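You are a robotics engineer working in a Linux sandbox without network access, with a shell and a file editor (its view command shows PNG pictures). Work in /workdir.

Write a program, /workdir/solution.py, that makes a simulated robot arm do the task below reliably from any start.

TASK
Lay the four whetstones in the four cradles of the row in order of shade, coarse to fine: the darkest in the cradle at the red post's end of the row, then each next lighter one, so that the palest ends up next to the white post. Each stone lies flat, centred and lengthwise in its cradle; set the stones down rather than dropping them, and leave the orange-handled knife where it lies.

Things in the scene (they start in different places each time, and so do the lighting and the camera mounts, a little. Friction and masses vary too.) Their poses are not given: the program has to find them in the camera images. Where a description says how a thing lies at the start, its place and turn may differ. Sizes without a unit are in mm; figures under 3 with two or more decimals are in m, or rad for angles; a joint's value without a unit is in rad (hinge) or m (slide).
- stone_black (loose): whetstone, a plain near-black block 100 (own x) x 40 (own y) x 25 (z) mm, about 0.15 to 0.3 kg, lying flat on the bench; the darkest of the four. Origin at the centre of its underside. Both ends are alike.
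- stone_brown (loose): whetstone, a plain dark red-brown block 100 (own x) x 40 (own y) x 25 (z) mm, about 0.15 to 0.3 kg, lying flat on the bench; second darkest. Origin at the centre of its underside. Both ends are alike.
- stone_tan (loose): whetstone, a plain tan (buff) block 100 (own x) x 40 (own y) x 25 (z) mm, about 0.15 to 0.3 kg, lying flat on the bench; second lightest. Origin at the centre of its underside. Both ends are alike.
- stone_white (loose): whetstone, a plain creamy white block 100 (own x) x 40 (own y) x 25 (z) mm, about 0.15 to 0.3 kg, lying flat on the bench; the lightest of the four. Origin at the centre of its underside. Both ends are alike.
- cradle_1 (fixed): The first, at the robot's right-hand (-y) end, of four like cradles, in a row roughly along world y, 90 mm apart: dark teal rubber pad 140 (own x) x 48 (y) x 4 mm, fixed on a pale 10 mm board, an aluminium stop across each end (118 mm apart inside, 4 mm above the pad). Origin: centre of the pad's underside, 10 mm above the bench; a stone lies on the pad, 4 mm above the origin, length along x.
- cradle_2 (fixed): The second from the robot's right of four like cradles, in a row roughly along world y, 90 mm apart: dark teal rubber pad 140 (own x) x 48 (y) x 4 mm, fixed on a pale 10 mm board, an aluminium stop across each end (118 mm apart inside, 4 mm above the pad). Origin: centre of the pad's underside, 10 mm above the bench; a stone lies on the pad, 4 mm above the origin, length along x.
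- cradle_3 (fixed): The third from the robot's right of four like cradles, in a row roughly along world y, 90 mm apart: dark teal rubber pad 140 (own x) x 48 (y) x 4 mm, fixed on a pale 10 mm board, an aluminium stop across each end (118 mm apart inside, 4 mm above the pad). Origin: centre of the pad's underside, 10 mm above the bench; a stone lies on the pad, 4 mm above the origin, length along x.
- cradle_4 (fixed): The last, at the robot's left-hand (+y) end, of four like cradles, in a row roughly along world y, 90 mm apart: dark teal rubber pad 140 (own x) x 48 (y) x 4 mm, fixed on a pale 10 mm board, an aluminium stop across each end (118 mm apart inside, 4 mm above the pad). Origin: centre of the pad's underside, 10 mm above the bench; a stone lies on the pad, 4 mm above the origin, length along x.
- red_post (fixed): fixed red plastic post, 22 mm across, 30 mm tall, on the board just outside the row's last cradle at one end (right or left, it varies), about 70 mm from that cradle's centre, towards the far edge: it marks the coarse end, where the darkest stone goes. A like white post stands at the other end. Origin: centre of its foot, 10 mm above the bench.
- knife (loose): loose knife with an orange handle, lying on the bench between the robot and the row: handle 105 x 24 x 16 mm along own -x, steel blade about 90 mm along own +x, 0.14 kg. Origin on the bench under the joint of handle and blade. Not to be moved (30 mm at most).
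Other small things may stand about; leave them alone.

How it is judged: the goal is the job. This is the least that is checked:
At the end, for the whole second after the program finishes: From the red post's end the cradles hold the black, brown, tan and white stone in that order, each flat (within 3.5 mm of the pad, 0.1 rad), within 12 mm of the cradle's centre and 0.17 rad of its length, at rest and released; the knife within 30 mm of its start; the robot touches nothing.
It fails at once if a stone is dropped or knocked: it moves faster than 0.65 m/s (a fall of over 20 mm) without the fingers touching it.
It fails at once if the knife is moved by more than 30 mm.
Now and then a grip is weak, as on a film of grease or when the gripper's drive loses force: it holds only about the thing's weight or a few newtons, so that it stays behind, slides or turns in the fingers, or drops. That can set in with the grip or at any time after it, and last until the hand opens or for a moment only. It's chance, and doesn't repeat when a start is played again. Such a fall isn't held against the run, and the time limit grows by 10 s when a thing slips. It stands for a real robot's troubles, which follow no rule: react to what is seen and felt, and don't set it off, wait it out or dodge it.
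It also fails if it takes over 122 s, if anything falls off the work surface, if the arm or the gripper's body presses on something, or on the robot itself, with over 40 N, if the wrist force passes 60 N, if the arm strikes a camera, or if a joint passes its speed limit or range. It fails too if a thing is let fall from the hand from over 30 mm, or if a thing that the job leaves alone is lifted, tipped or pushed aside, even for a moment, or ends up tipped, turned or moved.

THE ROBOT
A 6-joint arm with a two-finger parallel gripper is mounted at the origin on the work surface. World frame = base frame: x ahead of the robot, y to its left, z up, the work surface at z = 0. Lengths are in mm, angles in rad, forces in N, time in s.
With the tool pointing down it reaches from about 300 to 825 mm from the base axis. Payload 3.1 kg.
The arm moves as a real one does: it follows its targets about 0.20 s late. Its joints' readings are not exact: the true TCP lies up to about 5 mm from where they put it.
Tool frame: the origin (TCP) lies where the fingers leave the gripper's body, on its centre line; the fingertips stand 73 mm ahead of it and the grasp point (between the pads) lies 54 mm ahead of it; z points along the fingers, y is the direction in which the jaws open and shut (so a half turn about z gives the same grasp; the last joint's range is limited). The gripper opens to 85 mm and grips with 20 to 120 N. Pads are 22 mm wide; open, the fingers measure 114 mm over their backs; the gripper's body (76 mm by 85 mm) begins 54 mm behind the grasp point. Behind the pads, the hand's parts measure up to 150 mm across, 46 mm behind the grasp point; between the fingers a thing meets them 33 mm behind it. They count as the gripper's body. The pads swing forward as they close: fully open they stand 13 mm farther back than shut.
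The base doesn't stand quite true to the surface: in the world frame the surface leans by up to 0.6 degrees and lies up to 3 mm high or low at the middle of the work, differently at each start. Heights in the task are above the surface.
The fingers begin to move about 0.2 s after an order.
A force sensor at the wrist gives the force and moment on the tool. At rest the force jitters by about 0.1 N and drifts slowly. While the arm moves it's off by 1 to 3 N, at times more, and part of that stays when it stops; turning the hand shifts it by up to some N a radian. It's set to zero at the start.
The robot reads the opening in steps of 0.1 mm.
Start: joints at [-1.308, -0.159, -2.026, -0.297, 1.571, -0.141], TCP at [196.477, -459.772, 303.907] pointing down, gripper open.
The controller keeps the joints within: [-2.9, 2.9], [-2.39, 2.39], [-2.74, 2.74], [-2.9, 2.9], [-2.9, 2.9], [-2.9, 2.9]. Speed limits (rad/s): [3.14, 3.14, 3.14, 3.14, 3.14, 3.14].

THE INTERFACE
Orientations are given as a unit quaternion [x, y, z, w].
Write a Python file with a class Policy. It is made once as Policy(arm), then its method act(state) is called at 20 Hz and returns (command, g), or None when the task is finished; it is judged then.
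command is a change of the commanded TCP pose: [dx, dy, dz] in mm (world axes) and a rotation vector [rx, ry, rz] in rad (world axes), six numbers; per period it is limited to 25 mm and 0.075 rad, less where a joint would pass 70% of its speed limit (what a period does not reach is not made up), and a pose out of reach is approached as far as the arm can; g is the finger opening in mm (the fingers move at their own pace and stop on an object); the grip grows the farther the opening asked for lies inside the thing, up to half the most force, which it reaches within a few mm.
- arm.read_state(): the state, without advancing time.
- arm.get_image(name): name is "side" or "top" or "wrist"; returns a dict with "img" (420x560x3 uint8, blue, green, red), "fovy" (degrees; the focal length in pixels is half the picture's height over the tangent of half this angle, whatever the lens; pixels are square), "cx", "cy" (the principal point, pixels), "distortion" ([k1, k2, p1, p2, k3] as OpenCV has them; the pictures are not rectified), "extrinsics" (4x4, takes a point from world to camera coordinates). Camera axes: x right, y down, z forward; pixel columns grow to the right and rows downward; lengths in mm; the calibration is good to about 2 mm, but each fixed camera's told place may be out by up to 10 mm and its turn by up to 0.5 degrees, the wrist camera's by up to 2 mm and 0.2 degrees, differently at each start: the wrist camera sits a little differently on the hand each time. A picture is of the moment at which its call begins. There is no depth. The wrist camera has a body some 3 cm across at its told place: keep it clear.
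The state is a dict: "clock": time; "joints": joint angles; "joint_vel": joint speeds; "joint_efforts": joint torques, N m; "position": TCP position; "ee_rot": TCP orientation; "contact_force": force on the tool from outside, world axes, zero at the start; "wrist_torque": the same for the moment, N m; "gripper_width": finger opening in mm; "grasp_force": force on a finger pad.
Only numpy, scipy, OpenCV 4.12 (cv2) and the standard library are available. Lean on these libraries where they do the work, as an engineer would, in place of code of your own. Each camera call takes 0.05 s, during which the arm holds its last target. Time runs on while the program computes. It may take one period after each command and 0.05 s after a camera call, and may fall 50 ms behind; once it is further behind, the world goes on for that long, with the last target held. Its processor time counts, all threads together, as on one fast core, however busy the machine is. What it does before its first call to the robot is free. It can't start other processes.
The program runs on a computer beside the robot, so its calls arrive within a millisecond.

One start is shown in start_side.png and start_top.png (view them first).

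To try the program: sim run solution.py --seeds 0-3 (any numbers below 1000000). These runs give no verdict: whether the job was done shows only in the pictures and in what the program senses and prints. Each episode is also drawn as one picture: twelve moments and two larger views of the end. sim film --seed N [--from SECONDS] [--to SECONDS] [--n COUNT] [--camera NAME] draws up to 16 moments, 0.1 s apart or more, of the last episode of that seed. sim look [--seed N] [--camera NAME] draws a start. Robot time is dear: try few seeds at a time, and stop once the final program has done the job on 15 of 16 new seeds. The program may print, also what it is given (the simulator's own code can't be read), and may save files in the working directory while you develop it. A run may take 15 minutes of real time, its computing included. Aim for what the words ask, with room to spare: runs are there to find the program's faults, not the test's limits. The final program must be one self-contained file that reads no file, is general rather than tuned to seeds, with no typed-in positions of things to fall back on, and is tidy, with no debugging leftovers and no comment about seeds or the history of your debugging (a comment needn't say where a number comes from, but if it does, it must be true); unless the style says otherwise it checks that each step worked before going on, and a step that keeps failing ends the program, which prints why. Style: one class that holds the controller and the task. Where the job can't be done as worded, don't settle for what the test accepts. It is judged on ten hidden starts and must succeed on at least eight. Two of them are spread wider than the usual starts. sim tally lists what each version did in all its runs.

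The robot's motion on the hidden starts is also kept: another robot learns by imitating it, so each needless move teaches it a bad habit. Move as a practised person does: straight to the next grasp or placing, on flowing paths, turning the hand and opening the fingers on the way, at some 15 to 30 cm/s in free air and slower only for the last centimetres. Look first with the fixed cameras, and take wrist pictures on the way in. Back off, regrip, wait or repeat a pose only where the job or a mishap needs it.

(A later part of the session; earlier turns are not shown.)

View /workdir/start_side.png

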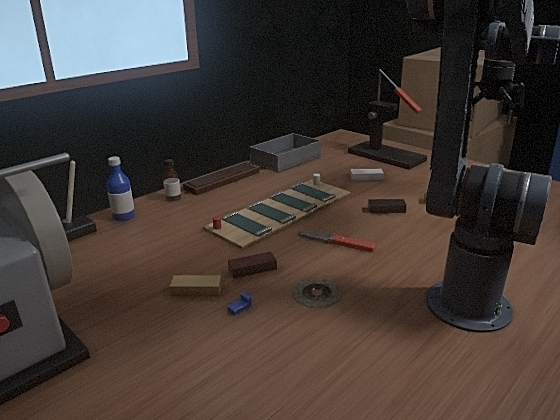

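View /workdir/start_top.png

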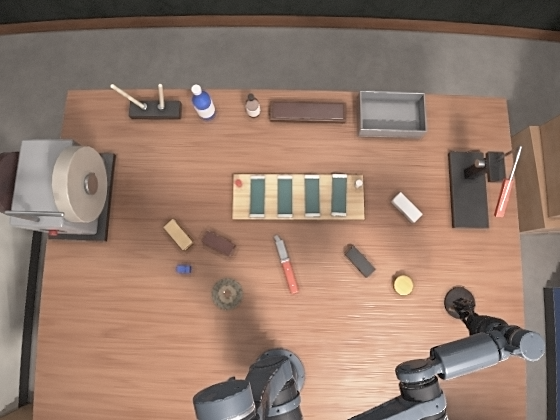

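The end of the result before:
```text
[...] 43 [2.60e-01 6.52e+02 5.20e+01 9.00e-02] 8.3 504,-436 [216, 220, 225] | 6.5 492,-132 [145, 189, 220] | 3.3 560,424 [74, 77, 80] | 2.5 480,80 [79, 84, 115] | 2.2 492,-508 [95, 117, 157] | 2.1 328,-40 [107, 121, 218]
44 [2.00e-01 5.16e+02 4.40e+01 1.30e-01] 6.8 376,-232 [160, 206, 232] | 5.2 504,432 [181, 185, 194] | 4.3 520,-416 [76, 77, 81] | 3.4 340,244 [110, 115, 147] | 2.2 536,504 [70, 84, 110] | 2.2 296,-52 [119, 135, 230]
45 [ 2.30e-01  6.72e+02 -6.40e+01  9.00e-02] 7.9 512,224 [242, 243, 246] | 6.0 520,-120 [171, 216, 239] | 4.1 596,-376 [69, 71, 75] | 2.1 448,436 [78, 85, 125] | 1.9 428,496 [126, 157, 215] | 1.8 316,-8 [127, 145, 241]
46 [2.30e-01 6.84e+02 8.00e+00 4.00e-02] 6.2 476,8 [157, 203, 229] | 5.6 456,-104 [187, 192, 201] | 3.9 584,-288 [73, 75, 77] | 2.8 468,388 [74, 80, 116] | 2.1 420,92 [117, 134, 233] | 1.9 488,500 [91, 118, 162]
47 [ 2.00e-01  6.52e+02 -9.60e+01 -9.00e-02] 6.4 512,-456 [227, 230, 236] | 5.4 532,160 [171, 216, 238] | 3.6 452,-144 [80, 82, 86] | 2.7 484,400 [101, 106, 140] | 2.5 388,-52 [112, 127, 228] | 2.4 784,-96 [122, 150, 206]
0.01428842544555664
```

```bash
cd /workdir; (cat det.py | sed '/^if __name__/,$d'; cat det2.py | sed '/^if __name__/,$d; 1d'; cat <<'E'
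from scipy.spatial.transform import Rotation as Ro
import zlib
class Policy:
    def __init__(s,arm): s.arm=arm; s.g=s.run(); s.log=[]; s.pics=[]
    def act(s,st):
        s.st=st
        return next(s.g,None)
    def go(s,p,yaw,g=58,pic=False):
        T=max(np.linalg.norm(p-s.p)/170,abs(yaw-s.yaw)/0.7,0.6); n=int(T/0.05)
        d=np.r_[p-s.p,0,0,yaw-s.yaw]; t=np.linspace(0,1,n+1); u=np.diff(10*t**3-15*t**4+6*t**5)
        for i,k in enumerate(list(u)+[0]*7):
            s.p=s.p+d[:3]*k; s.yaw+=d[5]*k
            s.log.append((s.st,s.p.copy(),s.yaw))
            if pic and i==int(n*.85): s.snap()
            yield d*k,g
        s.snap()
    def snap(s): s.pics.append((s.arm.get_image('wrist'),s.st))
    def run(s):
        v=s.arm.get_image('top'); sd=s.arm.get_image('side'); B=board(v)
        im,xs,ys=plan(v,(500,0),(360,620),25,4); F=feat(im)
        b,a=blocks(F,4,np.arange(18)*np.pi/18)
        X,Y=np.meshgrid(xs,ys); p=(np.stack([X,Y],-1)-B[1:3])@rot(B[3])
        b[(abs(p[...,0])<80)&(abs(p[...,1])<220)]=0
        b[(np.hypot(X,Y)>800)|(np.hypot(X,Y)<280)|(X<200)|(abs(Y)>500)]=0
        r=[]
        for k in range(4):
            j,i=np.unravel_index(b.argmax(),b.shape); cv2.circle(b,(int(i),int(j)),11,-9,-1)
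            r.append((xs[i],ys[j],(a[j,i]+np.pi/2)%np.pi-np.pi/2))
        r.sort(key=lambda q:q[1]); print(r,B)
        s.p=s.st['position'].copy(); R=Ro.from_quat(s.st['ee_rot']).as_matrix(); s.yaw=np.arctan2(R[1,0],R[0,0])
        for x,y,yaw in r:
            yield from s.go(np.array([x,y,190.]),yaw,pic=True)
            yield from s.go(np.array([x,y,135.]),yaw)
        for k in (135,-45):
            c=B[1:3]+rot(B[3])@[0,k]
            yield from s.go(np.r_[c,150.],B[3],g=40,pic=True)
        key=zlib.crc32(np.asarray(v['extrinsics']).tobytes()); print(key)
        pickle.dump(dict(top=v,side=sd,pics=s.pics,log=s.log,r=r,B=B),open(f'data/h_{key}.pkl','wb'))
E
) > probe2.py; sim run probe2.py --seeds 15; sim run probe2.py --seeds 19
python3 - <<'E'
import pickle,glob,cv2,numpy as np
for n,f in enumerate(sorted(glob.glob('data/h_*'))):
    d=pickle.load(open(f,'rb')); I=[p[0]['img'] for p in d['pics']]
    cv2.imwrite(f'm{n}.png',np.vstack([np.hstack([I[k] for k in row]) for row in ([0,2,5],[7,8,11],[13,14,15])]))
E
```

View /workdir/m0.png

View /workdir/m1.png

```text
seed 15: ran (18.58 s, 0.18 s of it while the program computed)
  peaks (forces smoothed over 0.04 s; joint_speed as a share of its limit): {'wrist_N': 3.02, 'joint_speed': 0.61}
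  printed:
    [(np.float64(552.0), np.float64(-276.0), np.float32(0.17453289)), (np.float64(384.0), np.float64(-236.0), np.float32(1.2217304)), (np.float64(428.0), np.float64(80.0), np.float32(-0.3490659)), (np.float64(484.0), np.float64(388.0), np.float32(0.3490659))] (0.15507161617279053, np.float64(596.0), np.float64(16.0), np.float64(-0.1308996938995747))
    1377159383
seed 15 drawn, picture: /workdir/pics/film_3_15.png
1 run
seed 19: ran (18.3 s, 0.15 s of it while the program computed)
  peaks (forces smoothed over 0.04 s; joint_speed as a share of its limit): {'wrist_N': 3.29, 'joint_speed': 0.42}
  printed:
    [(np.float64(452.0), np.float64(-396.0), np.float32(-0.5235988)), (np.float64(420.0), np.float64(-108.0), np.float32(-0.17453301)), (np.float64(424.0), np.float64(80.0), np.float32(1.3962632)), (np.float64(460.0), np.float64(356.0), np.float32(0.6981317))] (0.23685969412326813, np.float64(628.0), np.float64(-64.0), np.float64(-0.1308996938995747))
    3191222361
seed 19 drawn, picture: /workdir/pics/film_4_19.png
1 run
```

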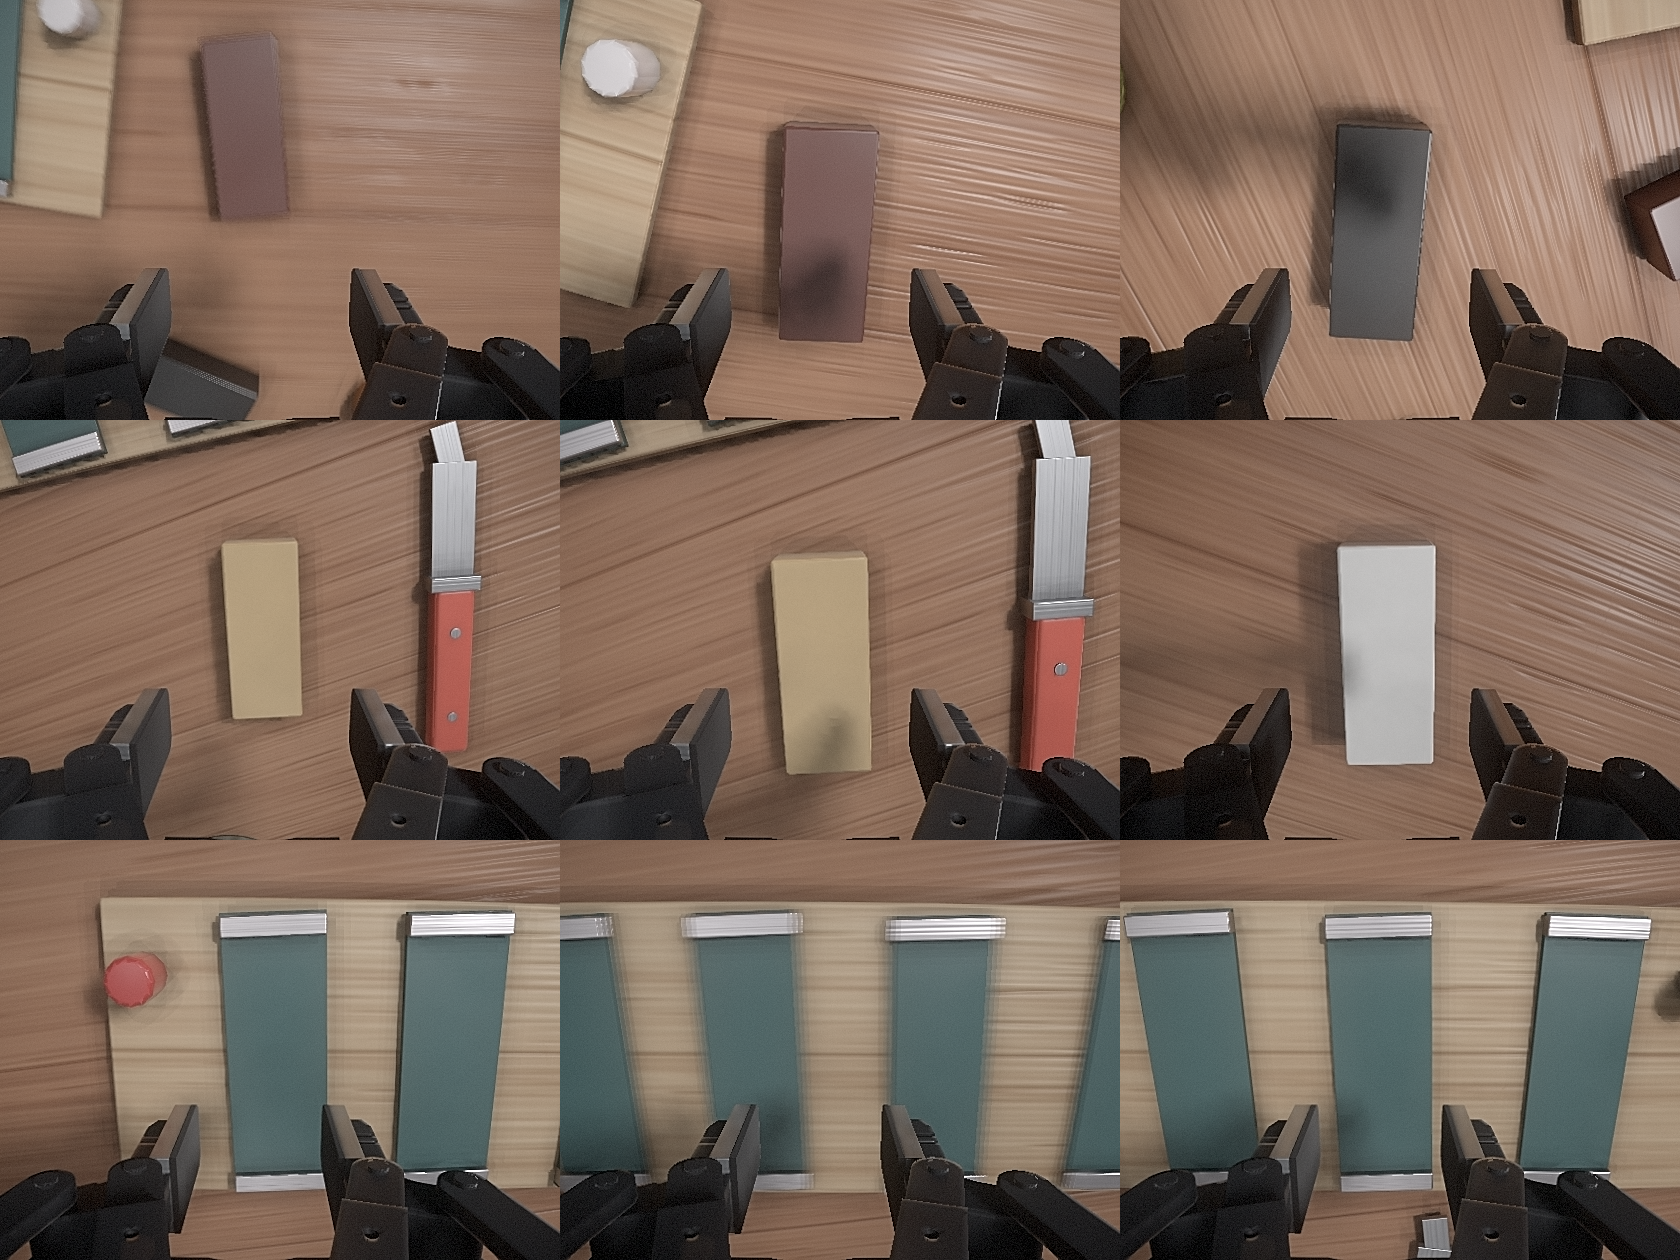

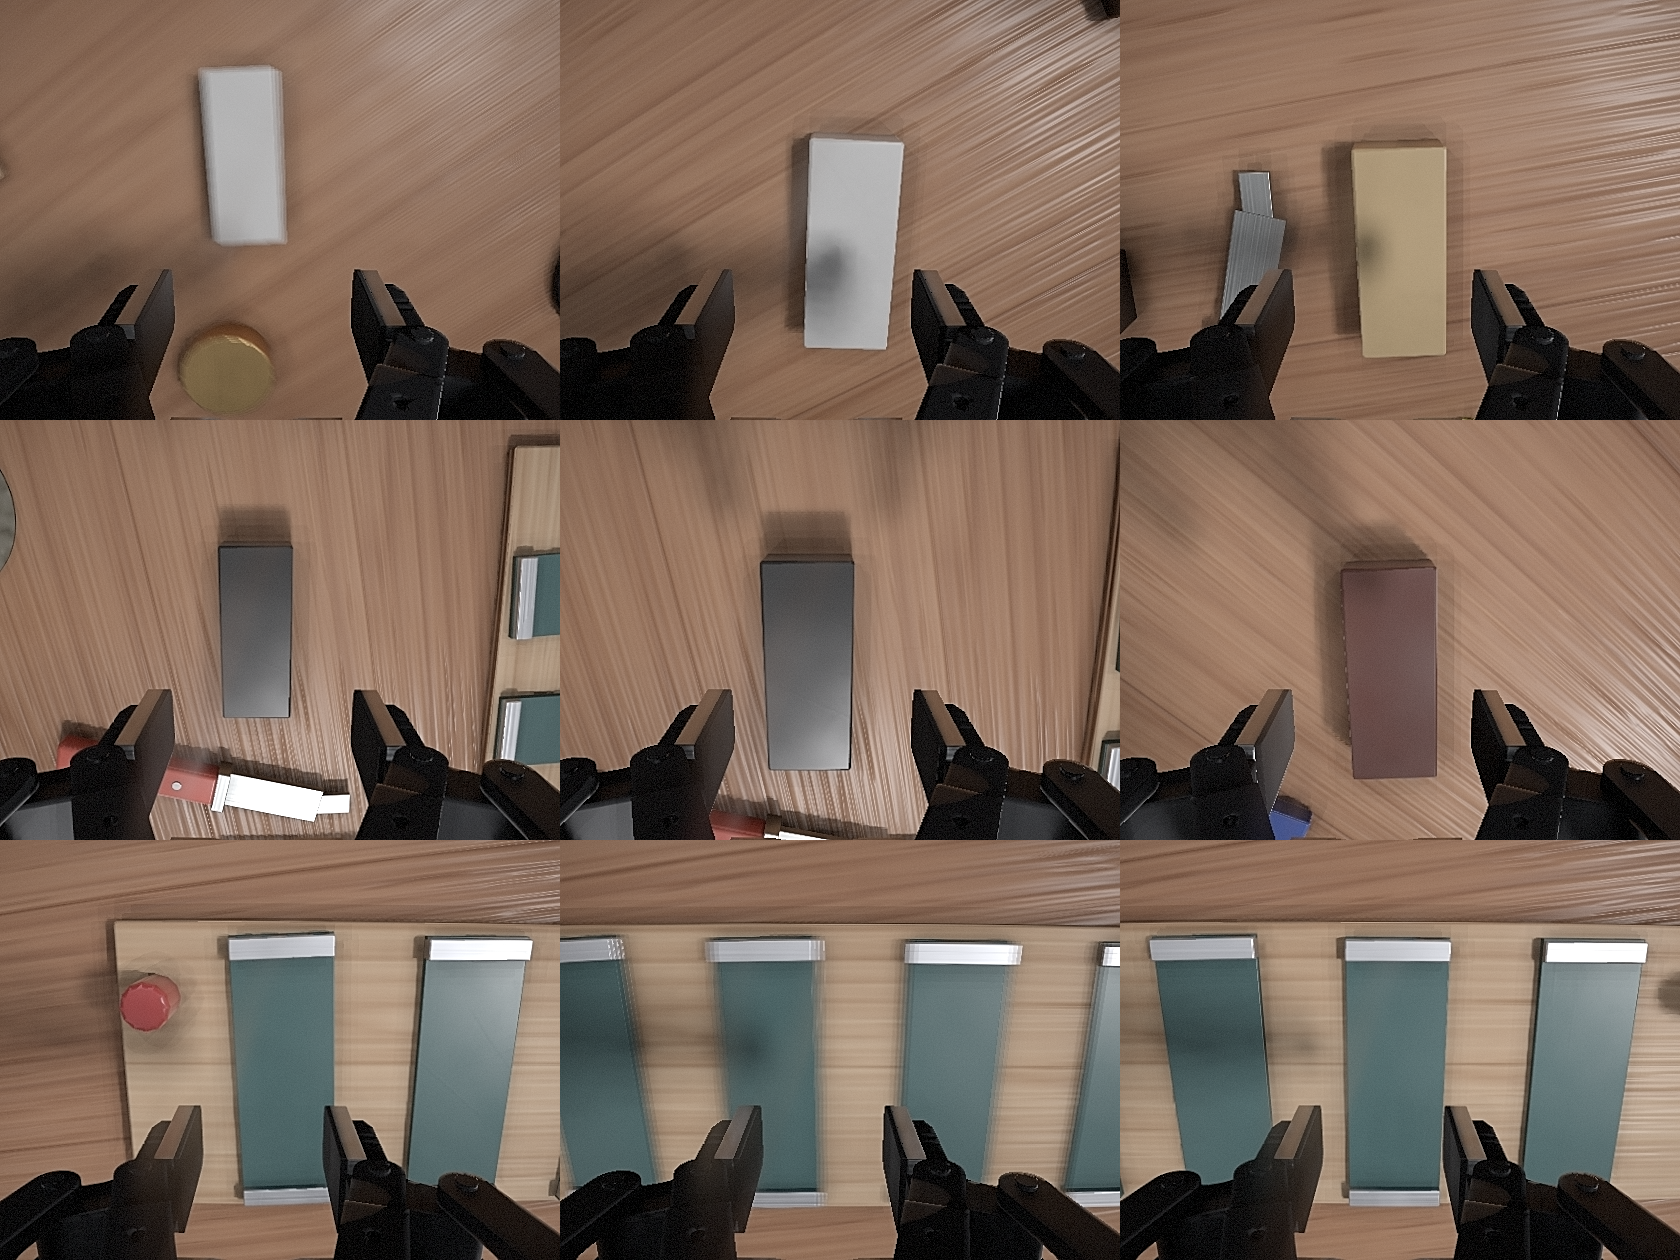

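```bash
cd /workdir; python3 - <<'E'
import pickle,glob,cv2,numpy as np
from scipy.spatial.transform import Rotation as Ro
np.set_printoptions(precision=2,suppress=True,linewidth=170)
for f in sorted(glob.glob('data/h_*')):
    d=pickle.load(open(f,'rb'))
    for i,(st,p,y) in enumerate(d['log'][:85]):
        if i%2==0 and '1377' in f: print(round(st['clock'],2),p,st['position'],st['contact_force'],st['gripper_width'])
    for v,st in d['pics']:
        T=np.eye(4); T[:3,:3]=Ro.from_quat(st['ee_rot']).as_matrix(); T[:3,3]=st['position']
        C=np.linalg.inv(T)@np.linalg.inv(v['extrinsics'])
        print(C[:3,3],np.degrees(Ro.from_matrix(C[:3,:3]).as_euler('xyz')),st['position'],np.degrees(Ro.from_quat(st['ee_rot']).as_euler('xyz')),st['gripper_width'])
d=pickle.load(open('data/h_3191222361.pkl','rb'))
o=[]
for k in (2,5,8,11):
    im=d['pics'][k][0]['img']; l=np.log(im.astype(np.float32)+12)
    o.append(np.hstack([im,cv2.cvtColor(np.clip((l[...,2]-l[...,1])*400+40,0,255).astype(np.uint8),8),cv2.cvtColor(np.clip((l[...,1]-l[...,0])*600+40,0,255).astype(np.uint8),8)])[80:380])
cv2.imwrite('m.png',np.vstack(o))
E
```

View /workdir/m.png

```text
0.0 [ 196.99 -456.39  298.62] [ 196.96 -456.41  298.63] [0. 0. 0.] 85.40999999999998
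0.38 [ 197.74 -456.01  298.39] [ 196.96 -456.41  298.69] [-0.06 -0.08 -0.09] 85.40999999999998
0.48 [ 200.37 -454.68  297.59] [ 196.95 -456.42  298.7 ] [-0.03 -0.04 -0.1 ] 85.40999999999998
0.58 [ 205.7  -451.97  295.96] [ 197.01 -456.46  298.72] [-0.48  0.12 -0.18] 73.19
0.68 [ 214.27 -447.61  293.33] [ 198.67 -456.67  299.88] [0.47 0.24 0.07] 59.279999999999994
0.78 [ 226.34 -441.48  289.64] [ 202.33 -456.1   301.17] [-0.86  0.06  0.11] 57.98
0.88 [ 241.94 -433.55  284.87] [ 209.2  -453.61  301.67] [ 0.45 -0.36  0.02] 57.98
0.98 [ 260.87 -423.93  279.08] [ 221.1  -447.51  299.03] [-1.18 -0.15 -0.39] 57.98
1.08 [ 282.76 -412.81  272.38] [ 236.01 -439.98  294.12] [-0.37  0.08  0.17] 57.98
1.18 [ 307.11 -400.43  264.93] [ 253.86 -431.22  288.78] [-0.58  0.84 -0.44] 57.98
1.28 [ 333.3  -387.13  256.91] [ 274.57 -421.02  282.51] [-0.81  0.18 -0.17] 57.98
1.38 [ 360.62 -373.24  248.55] [ 297.82 -409.54  275.46] [-1.1   0.47 -0.69] 57.98
1.48 [ 388.33 -359.17  240.08] [ 322.88 -396.73  267.26] [-1.35  0.3   0.43] 57.98
1.58 [ 415.65 -345.28  231.72] [ 348.29 -381.77  255.7 ] [-0.3  -1.5   0.01] 57.98
1.68 [ 441.84 -331.97  223.7 ] [ 374.97 -367.69  246.43] [-1.1  -0.07  0.35] 57.98
1.78 [ 466.19 -319.6   216.25] [ 401.95 -354.13  238.42] [-0.61  0.46  0.74] 57.98
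1.88 [ 488.09 -308.47  209.55] [ 428.13 -340.74  230.44] [-1.89  0.37 -0.11] 57.98
1.98 [ 507.02 -298.86  203.76] [ 453.13 -327.58  222.89] [-2.85 -0.59  0.77] 57.98
2.08 [ 522.61 -290.93  198.99] [ 476.57 -314.47  215.97] [-2.71  0.81  0.86] 57.98
2.18 [ 534.68 -284.8   195.3 ] [ 498.07 -301.23  209.84] [-2.26  0.92 -0.69] 57.98
2.28 [ 543.26 -280.44  192.68] [ 514.65 -292.51  204.63] [-2.35 -0.95 -0.74] 57.98
2.43 [ 548.59 -277.73  191.04] [ 532.29 -284.36  199.76] [-2.45 -0.43  0.03] 57.98
2.53 [ 551.21 -276.4   190.24] [ 539.86 -282.31  198.3 ] [-2.62 -0.49  0.25] 57.98
2.63 [ 551.97 -276.02  190.01] [ 545.28 -280.76  196.8 ] [-2.55 -0.73  0.02] 57.98
2.73 [ 552. -276.  190.] [ 548.66 -279.83  195.86] [-2.5  -0.29  0.35] 57.98
2.83 [ 552. -276.  190.] [ 550.27 -279.57  195.44] [-2.58 -0.61 -0.15] 57.98
2.93 [ 552. -276.  190.] [ 550.97 -279.5   195.32] [-2.63 -0.69  0.13] 57.98
3.03 [ 552. -276.  190.] [ 551.25 -279.5   195.31] [-2.63 -0.79  0.17] 57.98
3.18 [ 552.   -276.    187.53] [ 551.41 -279.45  195.29] [-2.59 -0.61  0.12] 57.98
3.28 [ 552.   -276.    175.88] [ 551.6  -279.5   195.19] [-2.69 -0.62 -0.13] 57.98
3.38 [ 552.   -276.    157.84] [ 552.78 -280.2   193.76] [-2.79 -0.47  0.61] 57.98
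3.48 [ 552.   -276.    142.09] [ 554.26 -281.15  186.79] [-2.54 -0.55  1.24] 57.98
3.58 [ 552.   -276.    135.36] [ 553.8  -280.9   171.14] [-3.43 -0.26 -0.22] 57.98
3.68 [ 552. -276.  135.] [ 553.56 -280.75  156.97] [-3.09 -0.2  -0.65] 57.98
3.78 [ 552. -276.  135.] [ 553.03 -280.37  147.91] [-2.79 -0.81 -0.47] 57.98
3.88 [ 552. -276.  135.] [ 552.57 -280.05  143.84] [-2.51 -0.51 -0.27] 57.98
3.98 [ 552. -276.  135.] [ 552.25 -279.85  142.21] [-2.58 -0.82  0.24] 57.98
4.13 [ 551.5  -275.88  135.16] [ 551.91 -279.62  141.16] [-2.64 -0.68  0.09] 57.98
4.23 [ 548.45 -275.16  136.16] [ 551.71 -279.49  140.82] [-2.58 -0.53  0.06] 57.98
4.33 [ 541.36 -273.47  138.48] [ 550.85 -278.94  139.68] [-2.03 -0.97  0.47] 57.98
4.43 [ 529.72 -270.69  142.3 ] [ 547.6  -276.86  137.06] [-2.29 -1.48 -0.34] 57.98
4.53 [ 513.83 -266.91  147.5 ] [ 542.28 -274.37  139.51] [-1.83 -1.05 -0.21] 57.98
4.63 [ 494.62 -262.34  153.78] [ 532.32 -271.84  143.04] [-1.41 -0.96 -0.24] 57.98
[ 68.85   1.55 -69.82] [-15.87   0.03  89.95] [ 514.65 -292.51  204.63] [-179.74    0.23    2.3 ] 57.98
[ 68.84   1.56 -69.84] [-15.87   0.03  89.96] [ 551.32 -279.48  195.29] [-179.98   -0.01    9.86] 57.98
[ 68.84   1.55 -69.84] [-15.87   0.03  89.96] [ 552.11 -279.77  141.74] [179.93  -0.08   9.9 ] 57.98
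[ 68.84   1.55 -69.83] [-15.87   0.03  89.96] [ 415.68 -245.55  186.04] [179.8    0.03  59.3 ] 57.98
[ 68.84   1.56 -69.83] [-15.87   0.03  89.96] [ 384.14 -239.11  195.2 ] [179.96   0.01  69.9 ] 57.98
[ 68.84   1.56 -69.84] [-15.87   0.03  89.96] [ 383.58 -239.35  141.45] [179.96   0.01  69.91] 57.98
[ 68.84   1.56 -69.84] [-15.87   0.03  89.96] [421.19  41.72 187.02] [179.94   0.05 -10.56] 57.98
[ 68.84   1.56 -69.82] [-15.87   0.03  89.96] [427.18  76.19 194.89] [179.97  -0.01 -20.08] 57.98
[ 68.84   1.55 -69.84] [-15.87   0.03  89.96] [428.52  76.58 141.77] [180.    -0.08 -20.1 ] 57.98
[ 68.84   1.55 -69.83] [-15.87   0.03  89.95] [476.85 343.39 186.81] [179.72  -0.01  14.44] 57.98
[ 68.85   1.56 -69.84] [-15.87   0.03  89.96] [483.45 384.37 195.11] [-179.99    0.01   19.84] 57.98
[ 68.84   1.56 -69.83] [-15.87   0.03  89.96] [484.01 384.96 141.58] [-179.97   -0.06   19.89] 57.98
[ 68.84   1.56 -69.83] [-15.87   0.03  89.96] [592.91 179.85 153.3 ] [-179.94   -0.18   -3.54] 40.04
[ 68.84   1.56 -69.84] [-15.87   0.03  89.96] [612.87 146.8  155.2 ] [179.97  -0.01  -7.55] 40.04
[ 68.84   1.56 -69.84] [-15.87   0.03  89.96] [597.7   19.15 154.07] [-179.69    0.23   -7.66] 40.04
[ 68.84   1.55 -69.85] [-15.87   0.03  89.96] [589.7  -31.9  155.19] [179.91   0.02  -7.61] 40.04
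[ 68.84   1.55 -69.83] [-15.87   0.03  89.96] [ 417.74 -403.74  208.84] [-179.94    0.45  -34.78] 57.98
[ 68.84   1.55 -69.84] [-15.87   0.03  89.96] [ 449.83 -399.57  197.76] [-179.97   -0.    -30.31] 57.98
[ 68.84   1.55 -69.83] [-15.87   0.03  89.96] [ 450.56 -400.19  144.23] [179.97  -0.11 -30.28] 57.98
[ 68.84   1.56 -69.84] [-15.87   0.03  89.96] [ 424.86 -157.17  191.31] [179.63  -0.36 -13.07] 57.98
[ 68.84   1.55 -69.84] [-15.87   0.03  89.96] [ 418.08 -112.06  197.72] [179.94  -0.   -10.28] 57.98
[ 68.84   1.55 -69.84] [-15.87   0.03  89.96] [ 418.08 -111.64  143.83] [179.97  -0.02 -10.26] 57.98
[ 68.85   1.56 -69.83] [-15.87   0.03  89.96] [418.91  56.8  187.13] [-179.57    0.12   70.12] 57.98
[ 68.84   1.56 -69.84] [-15.87   0.03  89.96] [421.92  76.36 197.43] [-179.97   -0.01   79.69] 57.98
[ 68.84   1.55 -69.83] [-15.87   0.03  89.96] [423.22  76.5  144.98] [179.83  -0.05  79.73] 57.98
[ 68.84   1.56 -69.84] [-15.87   0.03  89.96] [454.17 311.67 187.76] [179.76   0.2   45.  ] 57.98
[ 68.84   1.55 -69.84] [-15.87   0.03  89.96] [457.82 352.06 197.25] [-179.99    0.02   39.77] 57.98
[ 68.84   1.56 -69.83] [-15.87   0.03  89.96] [458.65 352.78 144.06] [180.    -0.07  39.73] 57.98
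[ 68.84   1.56 -69.84] [-15.87   0.03  89.96] [623.4   90.33 155.61] [179.9   -0.03  -3.29] 40.04
[ 68.84   1.56 -69.84] [-15.87   0.03  89.96] [643.52  66.59 157.66] [179.97  -0.    -7.72] 40.04
[ 68.84   1.55 -69.84] [-15.87   0.03  89.95] [628.38 -60.96 155.79] [-179.57    0.25   -7.85] 40.04
[ 68.85   1.56 -69.85] [-15.87   0.03  89.96] [ 620.25 -111.94  157.6 ] [179.93   0.03  -7.77] 40.04
```

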